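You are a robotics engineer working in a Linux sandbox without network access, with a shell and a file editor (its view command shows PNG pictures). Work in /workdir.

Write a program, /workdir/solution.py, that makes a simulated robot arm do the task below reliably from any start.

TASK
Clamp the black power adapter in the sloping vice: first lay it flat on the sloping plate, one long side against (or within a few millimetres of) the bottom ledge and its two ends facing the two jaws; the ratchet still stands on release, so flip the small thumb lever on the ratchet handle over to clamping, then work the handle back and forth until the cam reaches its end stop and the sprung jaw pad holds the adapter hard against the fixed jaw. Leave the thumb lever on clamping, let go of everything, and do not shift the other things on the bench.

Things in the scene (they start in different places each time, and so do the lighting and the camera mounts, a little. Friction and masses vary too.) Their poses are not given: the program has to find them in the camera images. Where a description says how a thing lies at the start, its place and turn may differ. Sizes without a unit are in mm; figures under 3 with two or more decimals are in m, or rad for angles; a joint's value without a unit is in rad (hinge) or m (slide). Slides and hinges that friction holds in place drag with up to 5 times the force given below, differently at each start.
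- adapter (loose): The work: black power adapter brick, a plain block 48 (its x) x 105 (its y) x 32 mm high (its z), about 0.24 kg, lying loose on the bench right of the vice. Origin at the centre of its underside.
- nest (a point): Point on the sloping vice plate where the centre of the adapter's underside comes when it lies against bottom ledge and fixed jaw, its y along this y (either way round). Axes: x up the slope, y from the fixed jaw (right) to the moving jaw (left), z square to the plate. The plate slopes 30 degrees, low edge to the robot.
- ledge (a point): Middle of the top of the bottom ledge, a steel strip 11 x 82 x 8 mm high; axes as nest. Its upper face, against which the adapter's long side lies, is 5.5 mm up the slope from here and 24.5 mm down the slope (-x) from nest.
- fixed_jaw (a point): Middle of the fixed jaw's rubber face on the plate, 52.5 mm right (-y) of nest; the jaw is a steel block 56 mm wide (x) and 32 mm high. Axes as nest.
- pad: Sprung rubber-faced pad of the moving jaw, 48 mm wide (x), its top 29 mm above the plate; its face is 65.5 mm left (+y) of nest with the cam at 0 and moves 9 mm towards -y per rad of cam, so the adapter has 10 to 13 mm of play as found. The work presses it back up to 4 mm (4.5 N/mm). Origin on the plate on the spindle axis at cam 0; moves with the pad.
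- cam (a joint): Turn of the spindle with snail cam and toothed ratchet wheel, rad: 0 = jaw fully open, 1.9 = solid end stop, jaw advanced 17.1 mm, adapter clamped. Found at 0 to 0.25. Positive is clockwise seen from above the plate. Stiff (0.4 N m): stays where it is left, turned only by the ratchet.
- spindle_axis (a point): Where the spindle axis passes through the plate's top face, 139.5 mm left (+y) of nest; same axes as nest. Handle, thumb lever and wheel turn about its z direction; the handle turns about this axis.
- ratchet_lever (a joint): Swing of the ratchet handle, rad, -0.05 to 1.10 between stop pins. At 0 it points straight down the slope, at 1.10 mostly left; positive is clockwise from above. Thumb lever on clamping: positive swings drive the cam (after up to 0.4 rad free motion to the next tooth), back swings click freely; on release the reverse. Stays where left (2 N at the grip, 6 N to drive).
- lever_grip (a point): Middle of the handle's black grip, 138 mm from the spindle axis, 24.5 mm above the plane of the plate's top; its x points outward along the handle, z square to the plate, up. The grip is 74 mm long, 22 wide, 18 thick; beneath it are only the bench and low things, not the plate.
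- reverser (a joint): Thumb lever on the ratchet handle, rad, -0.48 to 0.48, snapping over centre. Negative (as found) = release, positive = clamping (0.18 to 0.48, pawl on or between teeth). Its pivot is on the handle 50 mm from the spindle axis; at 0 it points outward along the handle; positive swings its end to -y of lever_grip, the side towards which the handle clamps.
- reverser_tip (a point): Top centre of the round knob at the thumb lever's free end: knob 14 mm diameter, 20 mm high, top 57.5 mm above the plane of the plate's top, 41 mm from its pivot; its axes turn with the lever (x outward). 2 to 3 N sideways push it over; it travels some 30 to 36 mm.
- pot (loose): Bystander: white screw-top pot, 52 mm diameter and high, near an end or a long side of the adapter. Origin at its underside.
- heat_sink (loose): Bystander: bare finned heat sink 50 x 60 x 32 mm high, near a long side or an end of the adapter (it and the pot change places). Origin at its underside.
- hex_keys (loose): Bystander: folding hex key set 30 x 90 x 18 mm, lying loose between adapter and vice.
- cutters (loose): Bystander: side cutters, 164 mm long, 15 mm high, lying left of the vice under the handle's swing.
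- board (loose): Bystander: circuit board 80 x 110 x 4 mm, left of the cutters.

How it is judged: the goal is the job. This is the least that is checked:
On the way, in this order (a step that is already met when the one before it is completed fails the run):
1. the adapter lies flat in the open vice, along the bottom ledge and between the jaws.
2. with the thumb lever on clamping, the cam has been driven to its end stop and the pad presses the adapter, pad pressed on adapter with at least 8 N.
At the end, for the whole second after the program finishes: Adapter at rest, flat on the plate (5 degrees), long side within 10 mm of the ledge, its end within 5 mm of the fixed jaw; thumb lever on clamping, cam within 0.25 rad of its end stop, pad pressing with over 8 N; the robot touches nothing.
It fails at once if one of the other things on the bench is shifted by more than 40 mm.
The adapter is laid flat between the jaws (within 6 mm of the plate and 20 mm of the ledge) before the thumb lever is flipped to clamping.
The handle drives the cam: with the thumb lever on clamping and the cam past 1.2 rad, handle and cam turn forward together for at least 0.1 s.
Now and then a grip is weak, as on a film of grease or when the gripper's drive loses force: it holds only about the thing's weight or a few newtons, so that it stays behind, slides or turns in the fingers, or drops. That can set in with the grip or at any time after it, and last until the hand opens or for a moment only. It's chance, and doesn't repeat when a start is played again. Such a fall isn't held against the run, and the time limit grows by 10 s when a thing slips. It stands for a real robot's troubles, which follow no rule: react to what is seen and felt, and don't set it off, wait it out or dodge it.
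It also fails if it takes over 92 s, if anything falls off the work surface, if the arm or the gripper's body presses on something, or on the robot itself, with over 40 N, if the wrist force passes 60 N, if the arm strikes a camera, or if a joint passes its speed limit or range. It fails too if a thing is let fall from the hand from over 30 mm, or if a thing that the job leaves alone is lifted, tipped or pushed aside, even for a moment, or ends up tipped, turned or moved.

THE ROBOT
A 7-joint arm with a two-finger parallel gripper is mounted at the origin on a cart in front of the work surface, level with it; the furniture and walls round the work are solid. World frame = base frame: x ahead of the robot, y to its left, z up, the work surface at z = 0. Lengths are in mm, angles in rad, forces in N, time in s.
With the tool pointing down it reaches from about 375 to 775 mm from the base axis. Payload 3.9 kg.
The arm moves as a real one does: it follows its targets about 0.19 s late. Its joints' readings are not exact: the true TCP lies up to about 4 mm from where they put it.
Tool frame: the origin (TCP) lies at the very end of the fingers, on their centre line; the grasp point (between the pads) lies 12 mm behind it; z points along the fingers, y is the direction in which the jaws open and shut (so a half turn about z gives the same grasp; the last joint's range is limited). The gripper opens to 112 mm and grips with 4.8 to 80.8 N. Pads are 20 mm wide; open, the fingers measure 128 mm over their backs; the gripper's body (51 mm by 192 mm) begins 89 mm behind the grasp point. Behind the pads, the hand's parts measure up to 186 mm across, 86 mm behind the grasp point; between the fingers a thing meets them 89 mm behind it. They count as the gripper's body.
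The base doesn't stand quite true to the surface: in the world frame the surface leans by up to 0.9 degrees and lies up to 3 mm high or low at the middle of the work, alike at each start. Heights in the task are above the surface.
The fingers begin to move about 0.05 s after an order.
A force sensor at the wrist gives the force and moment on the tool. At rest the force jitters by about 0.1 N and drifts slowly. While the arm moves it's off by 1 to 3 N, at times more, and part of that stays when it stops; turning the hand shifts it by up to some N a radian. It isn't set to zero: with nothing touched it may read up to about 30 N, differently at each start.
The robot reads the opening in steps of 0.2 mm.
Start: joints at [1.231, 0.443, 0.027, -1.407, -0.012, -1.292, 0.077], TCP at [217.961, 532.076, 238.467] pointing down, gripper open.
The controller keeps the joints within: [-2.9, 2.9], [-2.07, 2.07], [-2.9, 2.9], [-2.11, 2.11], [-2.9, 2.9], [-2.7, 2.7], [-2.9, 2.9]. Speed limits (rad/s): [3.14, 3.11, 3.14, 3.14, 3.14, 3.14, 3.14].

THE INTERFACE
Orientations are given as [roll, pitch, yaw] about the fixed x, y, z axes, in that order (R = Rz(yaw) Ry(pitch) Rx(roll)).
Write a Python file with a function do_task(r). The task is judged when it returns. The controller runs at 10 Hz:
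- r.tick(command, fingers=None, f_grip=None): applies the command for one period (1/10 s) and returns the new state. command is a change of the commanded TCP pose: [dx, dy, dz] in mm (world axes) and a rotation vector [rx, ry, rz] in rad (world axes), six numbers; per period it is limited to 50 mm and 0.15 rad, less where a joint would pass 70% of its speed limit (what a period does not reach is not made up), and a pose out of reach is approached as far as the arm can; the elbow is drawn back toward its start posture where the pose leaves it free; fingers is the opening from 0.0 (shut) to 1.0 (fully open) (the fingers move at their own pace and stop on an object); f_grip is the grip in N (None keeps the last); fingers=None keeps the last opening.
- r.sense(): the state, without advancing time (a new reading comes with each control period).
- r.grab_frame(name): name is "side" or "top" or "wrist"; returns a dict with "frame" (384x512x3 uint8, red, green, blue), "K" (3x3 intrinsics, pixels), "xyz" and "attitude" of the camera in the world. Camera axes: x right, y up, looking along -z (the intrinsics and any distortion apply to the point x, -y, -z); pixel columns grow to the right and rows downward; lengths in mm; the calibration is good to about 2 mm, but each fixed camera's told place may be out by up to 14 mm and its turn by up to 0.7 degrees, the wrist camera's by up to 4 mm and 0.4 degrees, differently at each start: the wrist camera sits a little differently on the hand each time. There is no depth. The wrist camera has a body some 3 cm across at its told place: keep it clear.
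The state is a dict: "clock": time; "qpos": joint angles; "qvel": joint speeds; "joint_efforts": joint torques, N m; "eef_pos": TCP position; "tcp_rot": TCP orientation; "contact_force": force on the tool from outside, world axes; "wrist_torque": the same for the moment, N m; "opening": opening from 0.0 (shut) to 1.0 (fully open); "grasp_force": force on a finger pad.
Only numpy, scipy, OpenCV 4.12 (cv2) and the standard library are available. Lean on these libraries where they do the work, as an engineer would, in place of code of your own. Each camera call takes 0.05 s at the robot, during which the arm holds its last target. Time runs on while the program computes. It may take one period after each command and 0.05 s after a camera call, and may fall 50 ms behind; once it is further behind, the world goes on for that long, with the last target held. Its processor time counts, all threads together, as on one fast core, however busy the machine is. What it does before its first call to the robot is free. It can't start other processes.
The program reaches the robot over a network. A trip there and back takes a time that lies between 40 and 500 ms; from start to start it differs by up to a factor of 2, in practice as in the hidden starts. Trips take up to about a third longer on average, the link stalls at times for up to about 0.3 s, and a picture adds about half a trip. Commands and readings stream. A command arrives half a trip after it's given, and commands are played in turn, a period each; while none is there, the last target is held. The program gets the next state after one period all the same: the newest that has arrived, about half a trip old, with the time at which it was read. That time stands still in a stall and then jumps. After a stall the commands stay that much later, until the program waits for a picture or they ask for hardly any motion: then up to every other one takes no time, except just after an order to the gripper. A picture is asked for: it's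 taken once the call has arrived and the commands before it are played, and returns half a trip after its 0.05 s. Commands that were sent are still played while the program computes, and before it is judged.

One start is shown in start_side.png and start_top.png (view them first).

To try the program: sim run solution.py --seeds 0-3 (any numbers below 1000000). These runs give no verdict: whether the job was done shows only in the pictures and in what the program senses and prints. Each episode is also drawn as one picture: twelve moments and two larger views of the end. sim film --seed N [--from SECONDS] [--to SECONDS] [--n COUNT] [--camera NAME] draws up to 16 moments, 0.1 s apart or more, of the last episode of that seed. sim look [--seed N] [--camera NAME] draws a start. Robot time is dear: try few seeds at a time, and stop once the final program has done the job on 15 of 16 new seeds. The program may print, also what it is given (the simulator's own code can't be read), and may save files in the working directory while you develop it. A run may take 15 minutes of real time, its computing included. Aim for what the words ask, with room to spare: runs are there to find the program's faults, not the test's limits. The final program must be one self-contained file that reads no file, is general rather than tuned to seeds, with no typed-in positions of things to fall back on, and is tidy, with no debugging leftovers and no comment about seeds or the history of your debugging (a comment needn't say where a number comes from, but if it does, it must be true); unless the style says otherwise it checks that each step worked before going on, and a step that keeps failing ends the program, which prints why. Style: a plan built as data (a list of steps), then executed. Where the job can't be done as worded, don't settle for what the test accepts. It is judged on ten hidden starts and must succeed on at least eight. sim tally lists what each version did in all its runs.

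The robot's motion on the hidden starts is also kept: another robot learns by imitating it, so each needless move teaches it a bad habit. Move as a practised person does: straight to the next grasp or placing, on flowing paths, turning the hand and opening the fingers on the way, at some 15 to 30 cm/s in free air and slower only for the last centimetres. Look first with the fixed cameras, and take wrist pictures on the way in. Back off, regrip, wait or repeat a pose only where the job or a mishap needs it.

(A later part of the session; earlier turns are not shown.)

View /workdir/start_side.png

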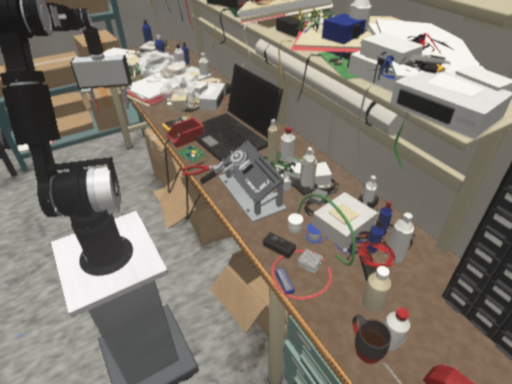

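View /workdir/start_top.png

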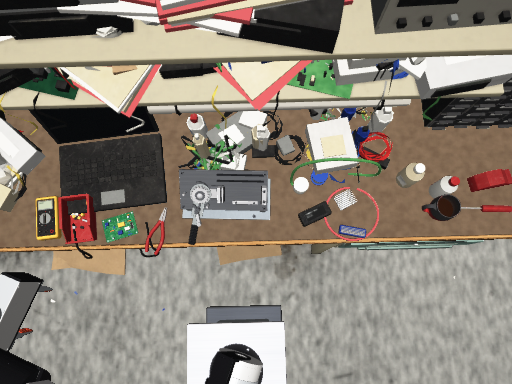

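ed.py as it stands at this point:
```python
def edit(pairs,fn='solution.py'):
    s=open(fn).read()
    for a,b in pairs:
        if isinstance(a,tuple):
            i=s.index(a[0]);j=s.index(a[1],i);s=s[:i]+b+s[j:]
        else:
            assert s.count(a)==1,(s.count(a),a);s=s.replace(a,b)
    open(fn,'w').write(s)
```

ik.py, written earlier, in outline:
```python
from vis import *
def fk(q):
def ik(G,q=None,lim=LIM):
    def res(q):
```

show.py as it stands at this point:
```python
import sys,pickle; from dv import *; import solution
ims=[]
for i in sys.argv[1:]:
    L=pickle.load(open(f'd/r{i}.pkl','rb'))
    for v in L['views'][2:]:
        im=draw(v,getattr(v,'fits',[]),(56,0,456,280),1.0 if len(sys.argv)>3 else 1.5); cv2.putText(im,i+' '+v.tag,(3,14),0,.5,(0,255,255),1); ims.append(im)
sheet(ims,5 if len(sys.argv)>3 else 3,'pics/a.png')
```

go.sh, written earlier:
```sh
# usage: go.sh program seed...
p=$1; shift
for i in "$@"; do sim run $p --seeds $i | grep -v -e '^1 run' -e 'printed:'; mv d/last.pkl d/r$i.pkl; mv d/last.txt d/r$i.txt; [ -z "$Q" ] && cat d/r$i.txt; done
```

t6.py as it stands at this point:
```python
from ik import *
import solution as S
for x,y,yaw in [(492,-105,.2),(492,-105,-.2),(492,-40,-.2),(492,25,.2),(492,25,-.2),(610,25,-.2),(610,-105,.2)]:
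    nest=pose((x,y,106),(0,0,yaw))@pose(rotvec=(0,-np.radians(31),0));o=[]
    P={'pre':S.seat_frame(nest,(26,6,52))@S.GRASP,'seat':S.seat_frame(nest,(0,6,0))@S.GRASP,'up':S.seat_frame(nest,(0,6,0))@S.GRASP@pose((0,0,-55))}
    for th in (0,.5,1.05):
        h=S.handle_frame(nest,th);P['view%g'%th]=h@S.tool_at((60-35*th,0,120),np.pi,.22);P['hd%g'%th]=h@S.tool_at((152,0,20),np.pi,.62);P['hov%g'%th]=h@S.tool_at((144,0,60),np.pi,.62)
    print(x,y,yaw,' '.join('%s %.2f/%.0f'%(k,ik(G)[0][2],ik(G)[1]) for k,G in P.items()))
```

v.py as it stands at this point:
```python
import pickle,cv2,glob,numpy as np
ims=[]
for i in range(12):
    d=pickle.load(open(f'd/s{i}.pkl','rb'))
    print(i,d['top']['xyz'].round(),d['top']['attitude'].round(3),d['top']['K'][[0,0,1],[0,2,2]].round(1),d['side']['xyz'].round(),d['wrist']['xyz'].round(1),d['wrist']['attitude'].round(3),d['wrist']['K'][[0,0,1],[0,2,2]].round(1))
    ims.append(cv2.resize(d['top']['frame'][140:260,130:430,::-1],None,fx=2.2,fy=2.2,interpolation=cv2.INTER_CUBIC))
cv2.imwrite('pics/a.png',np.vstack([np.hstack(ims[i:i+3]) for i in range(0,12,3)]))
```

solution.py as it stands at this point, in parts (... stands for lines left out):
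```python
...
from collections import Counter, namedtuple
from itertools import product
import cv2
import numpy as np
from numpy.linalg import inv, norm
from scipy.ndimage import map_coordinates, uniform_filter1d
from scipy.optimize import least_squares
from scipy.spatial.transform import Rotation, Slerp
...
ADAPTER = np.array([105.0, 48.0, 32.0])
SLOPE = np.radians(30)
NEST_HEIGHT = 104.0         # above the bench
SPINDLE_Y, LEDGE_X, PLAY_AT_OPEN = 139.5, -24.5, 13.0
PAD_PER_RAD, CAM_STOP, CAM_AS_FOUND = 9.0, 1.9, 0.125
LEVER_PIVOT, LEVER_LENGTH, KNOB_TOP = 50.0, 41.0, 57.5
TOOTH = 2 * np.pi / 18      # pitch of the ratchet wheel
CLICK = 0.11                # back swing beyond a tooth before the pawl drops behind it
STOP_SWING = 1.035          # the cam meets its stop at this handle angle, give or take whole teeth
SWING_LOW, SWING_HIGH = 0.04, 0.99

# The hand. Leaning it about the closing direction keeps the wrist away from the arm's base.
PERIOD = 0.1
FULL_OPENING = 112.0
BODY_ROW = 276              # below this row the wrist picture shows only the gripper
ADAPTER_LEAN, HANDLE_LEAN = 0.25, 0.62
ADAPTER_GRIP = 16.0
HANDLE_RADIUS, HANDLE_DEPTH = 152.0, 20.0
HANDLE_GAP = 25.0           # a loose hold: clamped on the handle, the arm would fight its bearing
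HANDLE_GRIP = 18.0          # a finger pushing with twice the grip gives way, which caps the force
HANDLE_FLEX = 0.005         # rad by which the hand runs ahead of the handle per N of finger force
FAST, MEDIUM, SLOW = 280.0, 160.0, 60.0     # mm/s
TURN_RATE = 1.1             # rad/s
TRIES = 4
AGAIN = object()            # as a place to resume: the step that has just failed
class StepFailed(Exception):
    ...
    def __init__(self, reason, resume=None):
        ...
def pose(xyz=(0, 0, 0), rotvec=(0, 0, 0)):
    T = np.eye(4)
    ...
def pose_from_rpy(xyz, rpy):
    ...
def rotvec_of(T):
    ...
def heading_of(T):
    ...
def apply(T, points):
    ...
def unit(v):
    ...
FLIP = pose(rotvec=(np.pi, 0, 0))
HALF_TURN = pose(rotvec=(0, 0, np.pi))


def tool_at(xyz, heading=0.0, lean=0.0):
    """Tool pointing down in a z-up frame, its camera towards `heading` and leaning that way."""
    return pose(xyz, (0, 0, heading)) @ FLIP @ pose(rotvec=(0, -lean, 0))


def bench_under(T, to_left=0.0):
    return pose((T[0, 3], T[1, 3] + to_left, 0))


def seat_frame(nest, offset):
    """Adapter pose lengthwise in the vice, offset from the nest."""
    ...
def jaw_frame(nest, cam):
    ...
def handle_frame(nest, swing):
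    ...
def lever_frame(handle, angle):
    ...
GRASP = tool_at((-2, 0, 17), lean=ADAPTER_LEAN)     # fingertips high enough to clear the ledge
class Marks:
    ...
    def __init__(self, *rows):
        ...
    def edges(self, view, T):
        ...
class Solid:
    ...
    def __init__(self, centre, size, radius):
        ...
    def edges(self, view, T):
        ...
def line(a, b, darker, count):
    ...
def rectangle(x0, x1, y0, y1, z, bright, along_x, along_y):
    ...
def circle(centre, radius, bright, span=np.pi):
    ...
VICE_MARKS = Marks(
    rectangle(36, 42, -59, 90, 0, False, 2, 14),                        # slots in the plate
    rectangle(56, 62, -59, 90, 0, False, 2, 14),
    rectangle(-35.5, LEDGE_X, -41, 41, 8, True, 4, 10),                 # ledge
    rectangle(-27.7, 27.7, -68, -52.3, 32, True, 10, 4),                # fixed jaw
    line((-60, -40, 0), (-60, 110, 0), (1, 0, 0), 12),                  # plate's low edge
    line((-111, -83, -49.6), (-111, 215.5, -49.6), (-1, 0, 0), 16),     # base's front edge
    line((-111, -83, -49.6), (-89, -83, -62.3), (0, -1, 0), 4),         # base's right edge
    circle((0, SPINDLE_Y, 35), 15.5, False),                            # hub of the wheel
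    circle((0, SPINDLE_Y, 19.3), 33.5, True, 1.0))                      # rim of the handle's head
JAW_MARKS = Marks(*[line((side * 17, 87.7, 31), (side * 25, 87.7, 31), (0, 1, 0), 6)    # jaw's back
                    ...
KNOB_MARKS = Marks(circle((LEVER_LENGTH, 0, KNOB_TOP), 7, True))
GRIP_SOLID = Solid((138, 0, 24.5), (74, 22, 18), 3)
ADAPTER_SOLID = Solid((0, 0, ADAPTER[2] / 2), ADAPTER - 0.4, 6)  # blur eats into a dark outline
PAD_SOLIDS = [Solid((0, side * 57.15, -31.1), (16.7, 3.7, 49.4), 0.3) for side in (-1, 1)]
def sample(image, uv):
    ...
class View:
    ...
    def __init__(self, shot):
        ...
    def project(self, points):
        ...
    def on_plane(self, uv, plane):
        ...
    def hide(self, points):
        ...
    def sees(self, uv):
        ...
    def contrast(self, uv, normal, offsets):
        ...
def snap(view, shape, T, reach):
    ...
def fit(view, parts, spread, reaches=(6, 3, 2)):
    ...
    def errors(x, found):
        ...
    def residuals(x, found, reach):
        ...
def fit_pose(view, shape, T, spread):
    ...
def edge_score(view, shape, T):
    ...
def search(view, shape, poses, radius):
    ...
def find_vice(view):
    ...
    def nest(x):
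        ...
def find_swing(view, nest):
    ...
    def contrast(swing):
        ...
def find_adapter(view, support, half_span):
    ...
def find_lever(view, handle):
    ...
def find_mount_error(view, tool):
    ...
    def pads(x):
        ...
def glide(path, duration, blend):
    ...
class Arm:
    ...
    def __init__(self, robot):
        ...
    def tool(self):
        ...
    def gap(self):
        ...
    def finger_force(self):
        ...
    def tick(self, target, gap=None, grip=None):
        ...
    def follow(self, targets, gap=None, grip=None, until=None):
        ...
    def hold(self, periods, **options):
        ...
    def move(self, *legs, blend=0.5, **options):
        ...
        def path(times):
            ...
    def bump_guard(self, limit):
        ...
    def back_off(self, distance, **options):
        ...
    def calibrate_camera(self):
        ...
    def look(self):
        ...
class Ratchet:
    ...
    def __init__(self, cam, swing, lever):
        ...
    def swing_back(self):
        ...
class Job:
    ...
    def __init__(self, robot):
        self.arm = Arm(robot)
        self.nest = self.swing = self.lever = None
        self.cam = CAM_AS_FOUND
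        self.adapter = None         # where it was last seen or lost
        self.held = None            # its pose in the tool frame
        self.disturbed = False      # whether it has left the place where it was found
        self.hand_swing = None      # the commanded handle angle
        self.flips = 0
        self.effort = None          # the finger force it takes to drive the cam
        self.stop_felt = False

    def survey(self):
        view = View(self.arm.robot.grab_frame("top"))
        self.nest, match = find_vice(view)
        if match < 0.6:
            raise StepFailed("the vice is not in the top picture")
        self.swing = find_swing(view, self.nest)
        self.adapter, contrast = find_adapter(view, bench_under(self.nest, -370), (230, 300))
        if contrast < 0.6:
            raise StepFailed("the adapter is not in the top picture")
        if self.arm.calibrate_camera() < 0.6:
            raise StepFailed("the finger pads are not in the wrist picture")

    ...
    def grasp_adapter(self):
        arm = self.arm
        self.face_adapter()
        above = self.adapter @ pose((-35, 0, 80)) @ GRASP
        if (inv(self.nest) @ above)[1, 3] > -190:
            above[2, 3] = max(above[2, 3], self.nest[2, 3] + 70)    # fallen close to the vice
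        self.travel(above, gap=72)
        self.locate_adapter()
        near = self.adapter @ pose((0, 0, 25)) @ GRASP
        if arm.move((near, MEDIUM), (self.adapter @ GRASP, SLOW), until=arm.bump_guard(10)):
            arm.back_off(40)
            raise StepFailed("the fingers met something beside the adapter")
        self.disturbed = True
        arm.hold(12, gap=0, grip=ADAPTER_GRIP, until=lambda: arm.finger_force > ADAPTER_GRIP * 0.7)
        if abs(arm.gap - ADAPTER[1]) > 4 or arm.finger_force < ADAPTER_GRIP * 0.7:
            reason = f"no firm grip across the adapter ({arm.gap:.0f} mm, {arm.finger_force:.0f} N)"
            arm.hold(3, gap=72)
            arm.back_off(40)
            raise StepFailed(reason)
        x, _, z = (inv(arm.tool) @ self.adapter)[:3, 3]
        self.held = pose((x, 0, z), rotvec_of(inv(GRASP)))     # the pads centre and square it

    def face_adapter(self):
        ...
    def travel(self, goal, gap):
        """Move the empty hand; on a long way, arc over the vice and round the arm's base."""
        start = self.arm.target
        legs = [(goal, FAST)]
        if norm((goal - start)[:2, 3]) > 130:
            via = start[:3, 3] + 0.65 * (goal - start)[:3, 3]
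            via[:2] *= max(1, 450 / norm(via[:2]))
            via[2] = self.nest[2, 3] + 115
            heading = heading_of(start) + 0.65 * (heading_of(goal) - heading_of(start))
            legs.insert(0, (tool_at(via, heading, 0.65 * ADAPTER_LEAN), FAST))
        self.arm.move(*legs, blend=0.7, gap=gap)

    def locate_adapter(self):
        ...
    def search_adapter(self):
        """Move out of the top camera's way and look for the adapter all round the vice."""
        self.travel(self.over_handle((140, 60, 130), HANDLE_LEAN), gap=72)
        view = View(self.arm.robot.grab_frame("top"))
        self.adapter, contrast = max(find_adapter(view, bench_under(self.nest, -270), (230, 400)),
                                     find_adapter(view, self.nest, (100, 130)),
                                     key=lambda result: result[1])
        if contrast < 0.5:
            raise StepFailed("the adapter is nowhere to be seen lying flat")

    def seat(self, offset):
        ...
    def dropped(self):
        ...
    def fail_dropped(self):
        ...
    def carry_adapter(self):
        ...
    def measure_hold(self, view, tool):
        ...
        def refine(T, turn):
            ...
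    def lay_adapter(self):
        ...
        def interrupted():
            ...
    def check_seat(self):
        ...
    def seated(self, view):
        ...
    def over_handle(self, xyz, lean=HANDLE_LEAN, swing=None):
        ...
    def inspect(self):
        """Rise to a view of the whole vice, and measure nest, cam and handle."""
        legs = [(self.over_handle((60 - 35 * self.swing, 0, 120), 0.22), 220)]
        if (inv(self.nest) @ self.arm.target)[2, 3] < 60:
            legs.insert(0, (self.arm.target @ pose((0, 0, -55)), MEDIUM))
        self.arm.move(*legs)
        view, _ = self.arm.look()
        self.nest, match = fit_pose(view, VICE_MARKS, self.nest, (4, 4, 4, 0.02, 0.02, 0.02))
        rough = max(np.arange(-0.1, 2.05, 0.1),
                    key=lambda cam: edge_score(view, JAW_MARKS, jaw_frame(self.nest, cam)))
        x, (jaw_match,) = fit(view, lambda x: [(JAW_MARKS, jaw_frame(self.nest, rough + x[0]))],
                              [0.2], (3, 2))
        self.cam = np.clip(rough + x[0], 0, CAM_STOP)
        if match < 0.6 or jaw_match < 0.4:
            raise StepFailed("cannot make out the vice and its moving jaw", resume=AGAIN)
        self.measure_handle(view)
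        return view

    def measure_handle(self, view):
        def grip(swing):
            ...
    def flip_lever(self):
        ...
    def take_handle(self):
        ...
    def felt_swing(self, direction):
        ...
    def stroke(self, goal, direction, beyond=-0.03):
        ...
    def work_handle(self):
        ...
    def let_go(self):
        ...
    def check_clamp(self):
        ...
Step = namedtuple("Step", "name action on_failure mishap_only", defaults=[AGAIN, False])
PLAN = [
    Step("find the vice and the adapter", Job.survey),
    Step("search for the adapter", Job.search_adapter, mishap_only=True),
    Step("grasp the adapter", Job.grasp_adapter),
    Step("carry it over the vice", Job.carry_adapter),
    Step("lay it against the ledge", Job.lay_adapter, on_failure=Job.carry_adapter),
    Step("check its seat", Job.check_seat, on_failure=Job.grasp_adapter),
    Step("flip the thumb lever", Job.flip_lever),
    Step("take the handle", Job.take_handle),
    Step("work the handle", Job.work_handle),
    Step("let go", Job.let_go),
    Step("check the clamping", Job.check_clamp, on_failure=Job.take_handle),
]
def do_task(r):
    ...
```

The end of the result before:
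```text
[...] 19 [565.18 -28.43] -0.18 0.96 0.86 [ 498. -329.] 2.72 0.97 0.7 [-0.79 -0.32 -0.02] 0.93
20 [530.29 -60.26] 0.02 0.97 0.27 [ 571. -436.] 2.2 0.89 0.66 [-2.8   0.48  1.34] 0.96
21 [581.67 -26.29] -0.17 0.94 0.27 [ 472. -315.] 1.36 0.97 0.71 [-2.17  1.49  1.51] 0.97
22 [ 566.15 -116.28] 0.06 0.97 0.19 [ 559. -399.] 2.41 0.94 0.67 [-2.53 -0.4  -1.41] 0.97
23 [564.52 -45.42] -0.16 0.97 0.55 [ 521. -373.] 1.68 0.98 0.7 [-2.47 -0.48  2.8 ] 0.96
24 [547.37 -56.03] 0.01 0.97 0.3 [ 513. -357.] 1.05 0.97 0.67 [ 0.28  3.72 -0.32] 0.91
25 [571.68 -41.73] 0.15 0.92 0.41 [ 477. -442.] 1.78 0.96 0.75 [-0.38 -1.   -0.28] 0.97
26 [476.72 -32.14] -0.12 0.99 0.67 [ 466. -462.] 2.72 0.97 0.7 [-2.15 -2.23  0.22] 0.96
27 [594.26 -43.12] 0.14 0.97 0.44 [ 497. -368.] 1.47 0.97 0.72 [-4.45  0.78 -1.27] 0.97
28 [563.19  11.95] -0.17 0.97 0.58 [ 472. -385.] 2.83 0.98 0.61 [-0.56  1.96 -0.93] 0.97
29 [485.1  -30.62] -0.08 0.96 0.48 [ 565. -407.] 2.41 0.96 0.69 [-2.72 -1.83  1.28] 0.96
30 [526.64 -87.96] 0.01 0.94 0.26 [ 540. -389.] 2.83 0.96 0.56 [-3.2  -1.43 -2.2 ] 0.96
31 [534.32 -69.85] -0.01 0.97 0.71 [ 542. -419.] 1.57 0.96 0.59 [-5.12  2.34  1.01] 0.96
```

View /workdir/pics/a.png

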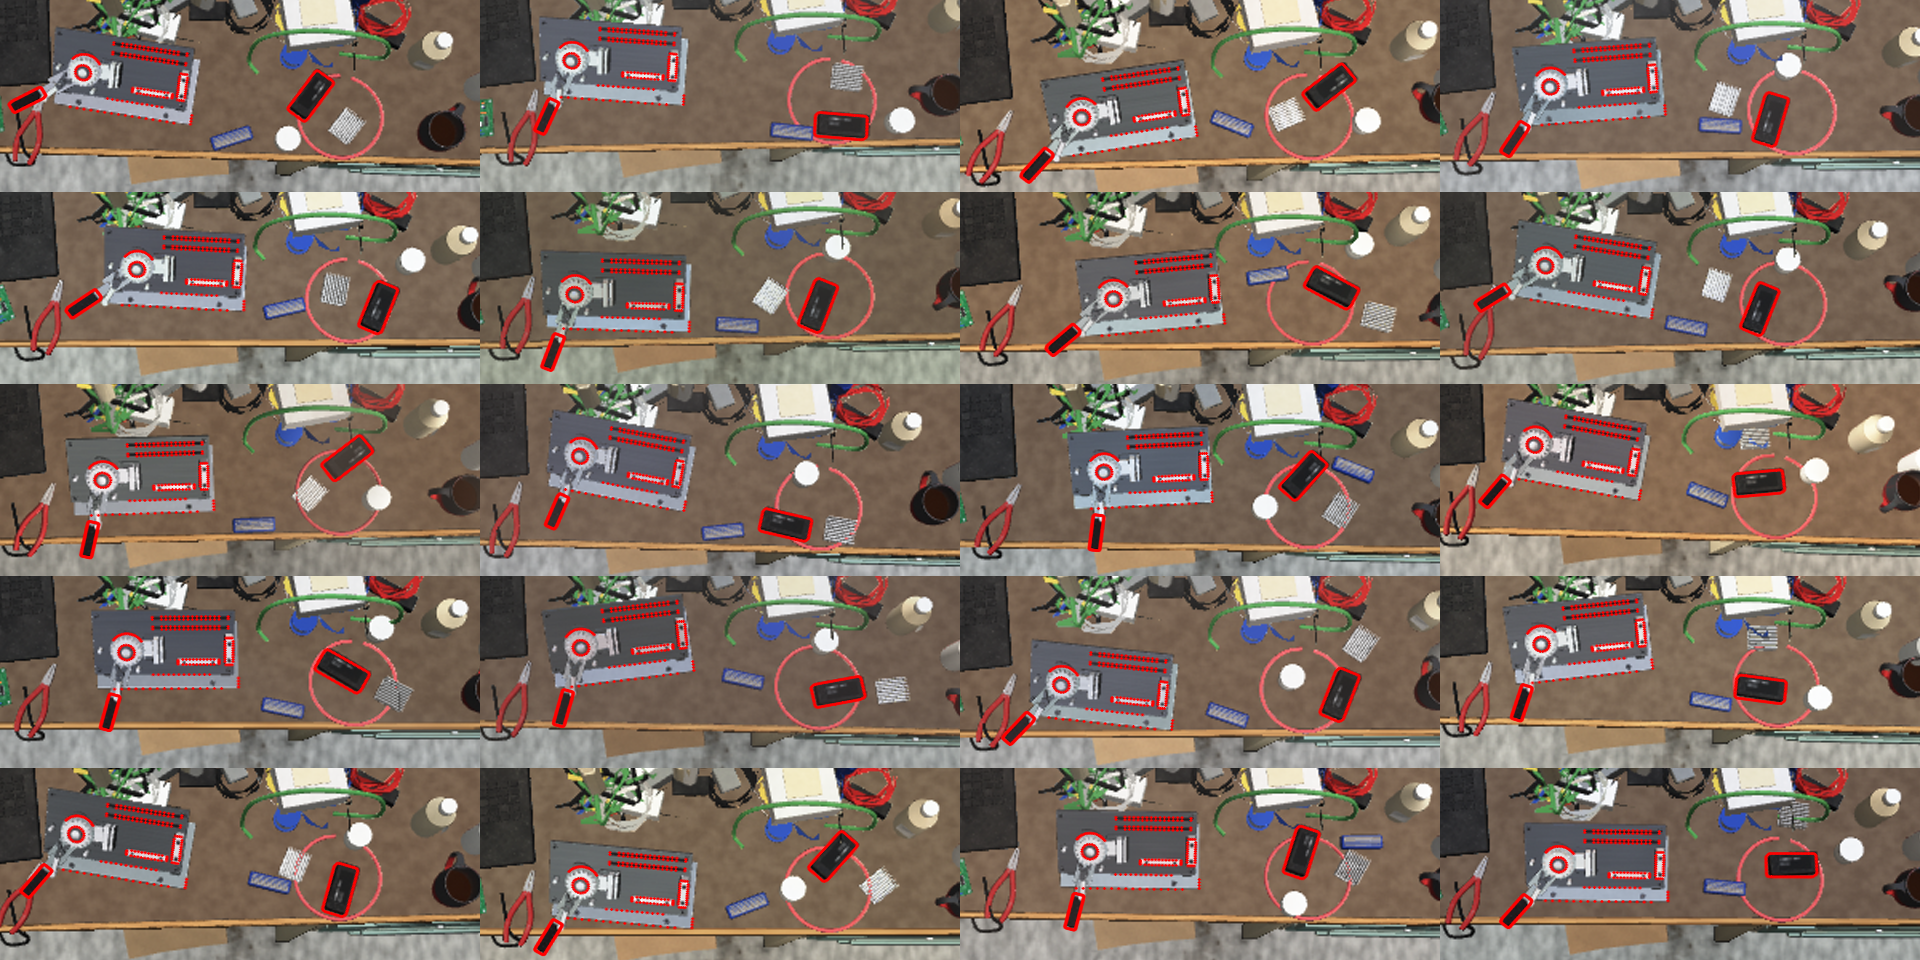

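```bash
cd /workdir; python3 - <<'E'
from ed import edit
edit([
("ADAPTER_LEAN, HANDLE_LEAN = 0.25, 0.62\n","SHOULDER, WRIST_TO_TIP = (0.0, 0.0, 277.0), 351.0\nFOLDED_REACH = 395.0        # from shoulder to wrist, with the elbow near its limit\n"),
("HANDLE_RADIUS, HANDLE_DEPTH = 152.0, 20.0","HANDLE_RADIUS, HANDLE_DEPTH, HANDLE_LEAN = 152.0, 20.0, 0.62"),
("def bench_under",'''def least_lean(frame, xyz, heading):
    """The smallest lean with which the arm can hold the tool there without folding up."""
    for lean in np.arange(0.15, 0.56, 0.02):
        wrist = apply(frame @ tool_at(xyz, heading, lean), (0, 0, -WRIST_TO_TIP))
        if norm(wrist - SHOULDER) > FOLDED_REACH:
            break
    return lean


def bench_under'''),
(("\n\nGRASP = ","\n\n# ------"),""),
("        self.held = None            # its pose in the tool frame\n","        self.grasp = None           # the tool's pose on it, as planned\n        self.held = None            # its pose in the tool frame, as measured\n"),
("        self.swing = find_swing(view, self.nest)\n","""        self.swing = find_swing(view, self.nest)
        lean = least_lean(seat_frame(self.nest, (0, 6, 0)), GRASP_POINT, 0)
        self.grasp = tool_at(GRASP_POINT, 0, lean)
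"""),
("ADAPTER_GRIP = 16.0\n","ADAPTER_GRIP = 16.0\nGRASP_POINT = (-2, 0, 17)   # of the fingertips on the adapter: high enough to clear the ledge\n"),
("(-35, 0, 80)) @ GRASP","(-35, 0, 80)) @ self.grasp"),
("(0, 0, 25)) @ GRASP","(0, 0, 25)) @ self.grasp"),
("(self.adapter @ GRASP, SLOW)","(self.adapter @ self.grasp, SLOW)"),
("rotvec_of(inv(GRASP)))     #","rotvec_of(inv(self.grasp)))    #"),
("tool_at(via, heading, 0.65 * ADAPTER_LEAN)","tool_at(via, heading, 0.15)"),
("        legs = [(self.over_handle((60 - 35 * self.swing, 0, 120), 0.22), 220)]\n","""        spot = (50 - 35 * self.swing, 0, 120)
        lean = least_lean(handle_frame(self.nest, self.swing), spot, np.pi)
        legs = [(self.over_handle(spot, max(lean, 0.22)), 220)]
"""),
("(140, 60, 130), HANDLE_LEAN)","(140, 60, 130))"),
])
E
cat > t6.py <<'E'
from ik import *
import solution as S,pickle
for x,y,yaw in [(475,-115,.2),(475,-115,-.2),(475,-40,-.2),(475,25,.2),(475,25,-.2),(540,-50,0),(610,25,-.2),(610,-105,.2)]:
    nest=pose((x,y,106),(0,0,yaw))@pose(rotvec=(0,-np.radians(31),0));o=[]
    l=S.least_lean(S.seat_frame(nest,(0,6,0)),S.GRASP_POINT,0);G=S.tool_at(S.GRASP_POINT,0,l)
    P={'%.2f pre'%l:S.seat_frame(nest,(26,6,52))@G,'seat':S.seat_frame(nest,(0,6,0))@G,'up':S.seat_frame(nest,(0,6,0))@G@pose((0,0,-55))}
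    for th in (0,.5,1.05):
        h=S.handle_frame(nest,th);l=max(.22,S.least_lean(h,(50-35*th,0,120),np.pi));P['view%g(%.2f)'%(th,l)]=h@S.tool_at((50-35*th,0,120),np.pi,l);P['hd%g'%th]=h@S.tool_at((152,0,20),np.pi,.62)
    print(x,y,yaw,' '.join('%s %.2f/%.0f'%(k,ik(G)[0][2],ik(G)[1]) for k,G in P.items()))
for i in (4,9,25):
    v=S.View(pickle.load(open(f'd/s{i}.pkl','rb'))['top']);N,m=S.find_vice(v);b=S.bench_under(N,-370)
    for k in range(2):
        A,c=S.find_adapter(v,b,(230,300));print(i,A[:2,3],c,S.fit_pose(v,S.ADAPTER_SOLID,A,(5,5,1,.003,.003,.05))[1],S.edge_score(v,S.ADAPTER_SOLID,A));v.hide(apply(A,S.ADAPTER_SOLID.points*1.3))
E
python3 t6.py; bash go.sh dev.py 26 18 12; python3 show.py 26 18 12
```

View /workdir/pics/a.png

```text
475 -115 0.2 0.21 pre -0.64/0 seat -0.57/0 up -0.64/0 view0(0.43) -0.60/0 hd0 -0.90/0 view0.5(0.37) -0.65/0 hd0.5 -0.75/0 view1.05(0.39) -0.69/0 hd1.05 -0.83/0
475 -115 -0.2 0.55 pre -0.63/0 seat -0.57/0 up -0.63/0 view0(0.27) -0.66/0 hd0 -0.43/0 view0.5(0.27) -0.69/0 hd0.5 -0.41/0 view1.05(0.41) -0.69/0 hd1.05 -0.43/0
475 -40 -0.2 0.55 pre -0.66/0 seat -0.65/0 up -0.67/0 view0(0.22) -0.67/0 hd0 -0.41/0 view0.5(0.22) -1.01/0 hd0.5 -0.38/0 view1.05(0.43) -0.66/0 hd1.05 -0.38/0
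475 25 0.2 0.51 pre -0.56/0 seat -0.50/0 up -0.56/0 view0(0.35) -0.63/0 hd0 -0.52/0 view0.5(0.35) -0.48/0 hd0.5 -0.45/0 view1.05(0.49) -0.57/0 hd1.05 -0.60/0
475 25 -0.2 0.55 pre -0.92/0 seat -1.35/9 up -1.39/9 view0(0.22) -0.67/0 hd0 -0.39/0 view0.5(0.22) -0.99/0 hd0.5 -0.36/0 view1.05(0.22) -1.22/0 hd1.05 -0.33/0
540 -50 0 0.19 pre -0.62/0 seat -0.54/0 up -0.63/0 view0(0.22) -0.58/0 hd0 -0.36/0 view0.5(0.22) -0.64/0 hd0.5 -0.34/0 view1.05(0.22) -0.71/0 hd1.05 -0.35/0
610 25 -0.2 0.15 pre -0.77/0 seat -0.61/0 up -0.77/0 view0(0.22) -0.56/0 hd0 -0.31/0 view0.5(0.22) -0.64/0 hd0.5 -0.29/0 view1.05(0.22) -0.77/0 hd1.05 -0.26/0
610 -105 0.2 0.15 pre -0.49/0 seat -0.43/0 up -0.50/0 view0(0.22) -0.48/0 hd0 -0.30/0 view0.5(0.22) -0.51/0 hd0.5 -0.30/0 view1.05(0.22) -0.55/0 hd1.05 -0.32/0
4 [ 492.05 -474.82] 0.96442246 1.0 1.0
4 [ 789.05 -714.82] 0.8320373 0.28 0.5904283905029297
9 [ 504.49 -408.18] 0.9648032 1.0 1.0
9 [ 828.49 -720.18] 0.73838377 0.49 0.5806549072265625
25 [ 477.18 -441.73] 0.9588669 1.0 1.0
25 [ 801.18 -711.73] 0.7504429 0.37 0.4148273086547852
seed 26: ran (33.01 s, 0.31 s of it while the program computed)
  peaks (forces smoothed over 0.04 s; joint_speed as a share of its limit): {'wrist_N': 27.68, 'joint_speed': 0.65}
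    Adapter clamped, cam seen at 1.86 rad.
seed 26 drawn, picture: /workdir/pics/film_40_26.png
   fit survey VICE_MARKS [ 0.86 -1.92 -0.09] [0.99]
   patch [ 466.22 -462.14    0.  ] 0.97
   fit survey pads [-2.14 -2.23  0.22  0.14  0.29 -0.42] [0.96 0.96]
0.0 survey dF 0.0 q4 0.00 nest [476.72 -32.14 104.  ] swing 0.670 cam 0.12 lag [0. 0. 0.]
   patch [ 493.22 -477.14    0.  ] 0.86
   fit grasp_adapter ADAPTER_SOLID [ 1.2  -0.8   1.13 -0.05  0.14 -0.68] [1.]
6.9 grasp_adapter dF 3.2 q4 -1.83 nest [502.95 -45.92 104.  ] swing 0.670 cam 0.12 lag [-2.93  1.81  4.87]
   fit carry_adapter ADAPTER_SOLID [-0.48 -0.2   0.07  0.08 -1.01  0.14] [0.92]
   fit carry_adapter ADAPTER_SOLID [-0.93  0.05 -0.67  0.07 -0.33  0.15] [0.92]
   fit carry_adapter VICE_MARKS [-0.35 -3.65  2.88  0.91 -1.65  1.02] [0.9]
10.0 carry_adapter dF 4.7 q4 -2.09 nest [493.9  -40.12 106.32] swing 0.670 cam 0.12 lag [-3.14 -0.89  6.83]
12.2 lay_adapter dF 2.9 q4 -2.11 nest [493.9  -40.12 106.32] swing 0.670 cam 0.12 lag [-2.74  1.84  4.91]
   fit check_seat VICE_MARKS [ 0.77  3.93  0.75 -0.41  0.25  0.46] [0.92]
   fit check_seat JAW_MARKS [3.57] [1.]
   fit check_seat GRIP_SOLID [1.35] [0.54]
   lever -0.24 neg 1.0 pos 0.53
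   fit check_seat ADAPTER_SOLID [-2.97 -1.01 -0.77 -1.26 -0.69  0.37] [0.83]
   seated True [-5.   -1.74 -1.49] [-1.01 -0.27 -0.08]
14.2 check_seat dF 2.9 q4 -2.11 nest [494.55 -36.24 107.38] swing 0.663 cam 0.06 lag [-3.27 -1.83  5.1 ]
   fit flip_lever GRIP_SOLID [0.13] [0.46]
   lever 0.21 neg 0.44 pos 0.97
17.5 flip_lever dF 4.5 q4 -2.10 nest [494.55 -36.24 107.38] swing 0.676 cam 0.06 lag [-1.76  3.1   5.56]
18.8 take_handle dF 0.6 q4 -2.05 nest [494.55 -36.24 107.38] swing 0.676 cam 0.06 lag [-4.28  1.23  4.39]
   ratchet lever 0.21 free 0.27 est 0.34 stop 2.78
   stroke goal 0.06 cmd -0.013 felt 0.089 gap 25.1 f med 2.8 last 3.1 n 14 False
   stroke goal 0.99 cmd 1.066 felt 0.972 gap 25.1 f med 4.5 last 4.5 n 18 False
   stroke goal 0.09 cmd 0.013 felt 0.115 gap 25.1 f med 2.9 last 3.2 n 18 False
   stroke goal 0.99 cmd 1.070 felt 0.975 gap 25.1 f med 4.5 last 4.7 n 18 False
   stroke goal 0.45 cmd 0.342 felt 0.460 gap 25.1 f med 2.8 last 3.0 n 16 False
   stroke goal 1.01 cmd 1.182 felt 1.035 gap 25.1 f med 4.9 last 9.3 n 21 True
29.3 work_handle dF 22.1 q4 -2.08 nest [494.55 -36.24 107.38] swing 1.035 cam 0.06 lag [-13.08  -4.32  -3.53]
29.8 let_go dF 17.9 q4 -2.08 nest [494.55 -36.24 107.38] swing 1.035 cam 0.06 lag [12.5   5.95  7.48]
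   fit check_clamp VICE_MARKS [ 0.78 -1.29  0.64 -0.15 -0.24 -0.07] [0.92]
   fit check_clamp JAW_MARKS [9.25] [1.]
   fit check_clamp GRIP_SOLID [-0.18] [0.62]
   lever 0.42 neg 0.55 pos 1.0
   fit check_clamp ADAPTER_SOLID [-3.78 -1.43 -1.41 -0.79 -0.39  0.17] [0.91]
   seated True [-3.78 -1.43 -1.41] [-0.79 -0.39  0.17]
31.6 check_clamp dF 6.5 q4 -2.07 nest [494.75 -37.55 108.33] swing 1.042 cam 1.86 lag [-4.96  4.72  3.53]
seed 18: ran (31.61 s, 0.38 s of it while the program computed)
  peaks (forces smoothed over 0.04 s; joint_speed as a share of its limit): {'wrist_N': 23.94, 'joint_speed': 0.37}
    Adapter clamped, cam seen at 1.86 rad.
seed 18 drawn, picture: /workdir/pics/film_41_18.png
   fit survey VICE_MARKS [0.02 1.65 0.04] [0.92]
   patch [ 531.44 -429.81    0.  ] 0.97
   fit survey pads [-3.11 -2.14  1.94  0.04  0.12 -0.39] [0.99 0.98]
0.0 survey dF 0.0 q4 0.00 nest [ 520.94 -113.81  104.  ] swing 0.940 cam 0.12 lag [0. 0. 0.]
   patch [ 534.44 -444.81    0.  ] 0.91
   fit grasp_adapter ADAPTER_SOLID [ 0.22 -1.44  1.52 -0.03 -0.02  2.67] [1.]
7.0 grasp_adapter dF 11.0 q4 -1.79 nest [ 525.3  -129.34  104.  ] swing 0.940 cam 0.12 lag [-0.5   0.88 -2.13]
   fit carry_adapter ADAPTER_SOLID [ 1.62 -0.04 -4.25 -0.02 -2.17  0.03] [1.]
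   fit carry_adapter ADAPTER_SOLID [-0.41 -0.02  1.09 -0.02 -0.03  0.06] [0.96]
   fit carry_adapter VICE_MARKS [-1.03 -1.2   1.32  0.65 -1.31  0.88] [0.97]
9.6 carry_adapter dF 15.4 q4 -2.03 nest [ 519.55 -121.41  104.63] swing 0.940 cam 0.12 lag [ 0.18 -3.01  1.82]
11.2 lay_adapter dF 26.2 q4 -2.09 nest [ 519.55 -121.41  104.63] swing 0.940 cam 0.12 lag [0.23 0.03 1.7 ]
   fit check_seat VICE_MARKS [ 2.44  1.59  2.66 -0.44 -0.46  0.17] [0.9]
   fit check_seat JAW_MARKS [4.93] [1.]
   fit check_seat GRIP_SOLID [1.6] [0.4]
   lever -0.24 neg 1.0 pos 0.41
   fit check_seat ADAPTER_SOLID [-0.86  1.01  1.26 -0.41 -0.32  0.05] [0.96]
   seated True [-5.22 -1.43 -1.34] [-0.87  0.12 -0.11]
13.0 check_seat dF 1.7 q4 -2.10 nest [ 520.09 -119.77  108.17] swing 0.928 cam 0.00 lag [ 3.55 -1.62  3.06]
   fit flip_lever GRIP_SOLID [0.98] [0.45]
   lever 0.18 neg 0.45 pos 1.0
16.4 flip_lever dF 3.0 q4 -2.11 nest [ 520.09 -119.77  108.17] swing 0.945 cam 0.00 lag [1.24 0.68 1.73]
17.7 take_handle dF 1.0 q4 -2.09 nest [ 520.09 -119.77  108.17] swing 0.945 cam 0.00 lag [-1.3   0.23  0.3 ]
   ratchet lever 0.18 free 0.28 est 0.37 stop 3.13
   stroke goal 0.35 cmd 0.285 felt 0.368 gap 25.1 f med 1.7 last 2.1 n 13 False
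   stroke goal 0.99 cmd 1.068 felt 0.969 gap 25.1 f med 3.0 last 3.9 n 15 False
   stroke goal 0.09 cmd 0.024 felt 0.111 gap 25.1 f med 2.0 last 2.2 n 17 False
   stroke goal 0.99 cmd 1.072 felt 0.975 gap 25.1 f med 3.5 last 3.9 n 18 False
   stroke goal 0.10 cmd 0.031 felt 0.118 gap 25.1 f med 2.0 last 2.2 n 17 False
   stroke goal 1.01 cmd 1.164 felt 1.033 gap 25.1 f med 4.1 last 8.2 n 23 True
28.0 work_handle dF 17.8 q4 -2.09 nest [ 520.09 -119.77  108.17] swing 1.033 cam 0.00 lag [-7.48 -6.06 -7.84]
28.6 let_go dF 18.2 q4 -2.08 nest [ 520.09 -119.77  108.17] swing 1.033 cam 0.00 lag [5.5  3.8  1.67]
   fit check_clamp VICE_MARKS [ 0.47 -0.65  0.73 -0.33 -0.14  0.02] [0.92]
   fit check_clamp JAW_MARKS [3.38] [1.]
   fit check_clamp GRIP_SOLID [-1.08] [0.75]
   lever 0.42 neg 0.46 pos 1.0
   fit check_clamp ADAPTER_SOLID [-4.12 -1.34 -1.41 -0.84 -0.01  0.03] [0.91]
   seated True [-4.12 -1.34 -1.41] [-0.84 -0.01  0.03]
30.2 check_clamp dF 2.7 q4 -2.07 nest [ 520.17 -120.41  109.04] swing 1.034 cam 1.86 lag [0.69 3.36 1.8 ]
seed 12: ran (31.6 s, 0.35 s of it while the program computed)
  peaks (forces smoothed over 0.04 s; joint_speed as a share of its limit): {'wrist_N': 24.86, 'joint_speed': 0.44}
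    Adapter clamped, cam seen at 1.84 rad.
seed 12 drawn, picture: /workdir/pics/film_42_12.png
   fit survey VICE_MARKS [ 1.4  -1.75  1.5 ] [0.96]
   patch [ 539.56 -323.07    0.  ] 0.97
   fit survey pads [-2.61  1.26  2.92  0.05  0.26 -0.33] [0.98 0.97]
0.0 survey dF 0.0 q4 0.00 nest [553.06   7.93 104.  ] swing 0.950 cam 0.12 lag [0. 0. 0.]
   patch [ 551.56 -335.07    0.  ] 0.92
   fit grasp_adapter ADAPTER_SOLID [ 4.6   0.02  1.58 -0.05  0.06  1.12] [0.97]
6.4 grasp_adapter dF 13.1 q4 -1.74 nest [561.33  -1.38 104.  ] swing 0.950 cam 0.12 lag [-0.12  0.24 -0.41]
   fit carry_adapter ADAPTER_SOLID [-0.61  0.16  0.94  0.06  1.99 -0.01] [0.92]
   fit carry_adapter ADAPTER_SOLID [ 0.45 -0.01 -1.02  0.06  0.    0.03] [0.86]
   fit carry_adapter VICE_MARKS [-0.18 -0.39  3.24  0.9  -1.43  0.95] [0.94]
9.4 carry_adapter dF 16.2 q4 -2.04 nest [553.48   0.66 106.72] swing 0.950 cam 0.12 lag [ 0.27 -2.28  3.18]
11.1 lay_adapter dF 2.8 q4 -2.10 nest [553.48   0.66 106.72] swing 0.950 cam 0.12 lag [ 0.36 -0.52  1.03]
   fit check_seat VICE_MARKS [ 0.82  2.38  1.07 -0.5  -0.27  0.26] [0.92]
   fit check_seat JAW_MARKS [5.93] [0.92]
   fit check_seat GRIP_SOLID [0.04] [0.48]
   lever -0.15 neg 0.99 pos 0.37
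   fit check_seat ADAPTER_SOLID [-0.45 -0.46 -0.48 -0.27 -0.01  0.25] [0.99]
   seated True [-4.03 -1.27 -1.51] [-0.54  0.49 -0.01]
13.0 check_seat dF 3.4 q4 -2.10 nest [553.89   3.01 108.07] swing 0.951 cam 0.00 lag [-1.1  -1.43  1.57]
   fit flip_lever GRIP_SOLID [0.82] [0.5]
   lever 0.21 neg 0.43 pos 0.99
16.3 flip_lever dF 2.2 q4 -2.04 nest [553.89   3.01 108.07] swing 0.965 cam 0.00 lag [ 1.64 -0.1   1.44]
17.6 take_handle dF 0.9 q4 -1.98 nest [553.89   3.01 108.07] swing 0.965 cam 0.00 lag [0.12 0.26 0.86]
   ratchet lever 0.21 free 0.27 est 0.34 stop 3.13
   stroke goal 0.35 cmd 0.291 felt 0.363 gap 25.1 f med 0.6 last 0.8 n 13 False
   stroke goal 0.99 cmd 1.055 felt 0.967 gap 25.1 f med 1.8 last 2.6 n 14 False
   stroke goal 0.09 cmd 0.021 felt 0.091 gap 25.1 f med 0.8 last 1.0 n 17 False
   stroke goal 0.99 cmd 1.057 felt 0.970 gap 25.1 f med 2.4 last 2.6 n 17 False
   stroke goal 0.09 cmd 0.024 felt 0.098 gap 25.1 f med 0.8 last 1.0 n 17 False
   stroke goal 1.01 cmd 1.177 felt 1.041 gap 25.1 f med 2.8 last 7.4 n 24 True
27.8 work_handle dF 16.0 q4 -1.98 nest [553.89   3.01 108.07] swing 1.041 cam 0.00 lag [-10.3   -2.46  -9.1 ]
28.4 let_go dF 16.7 q4 -1.98 nest [553.89   3.01 108.07] swing 1.041 cam 0.00 lag [ 5.29  2.25 -0.57]
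   fit check_clamp VICE_MARKS [ 0.21 -0.02  0.38 -0.12 -0.05  0.07] [0.92]
   fit check_clamp JAW_MARKS [8.12] [1.]
   fit check_clamp GRIP_SOLID [-0.48] [0.62]
   lever 0.42 neg 0.42 pos 1.0
   fit check_clamp ADAPTER_SOLID [-3.8  -1.27 -1.4  -0.94 -0.11  0.13] [0.94]
   seated True [-3.8  -1.27 -1.4 ] [-0.94 -0.11  0.13]
30.2 check_clamp dF 1.8 q4 -2.01 nest [553.86   2.99 108.5 ] swing 1.023 cam 1.84 lag [-1.43  2.36 -0.77]
```

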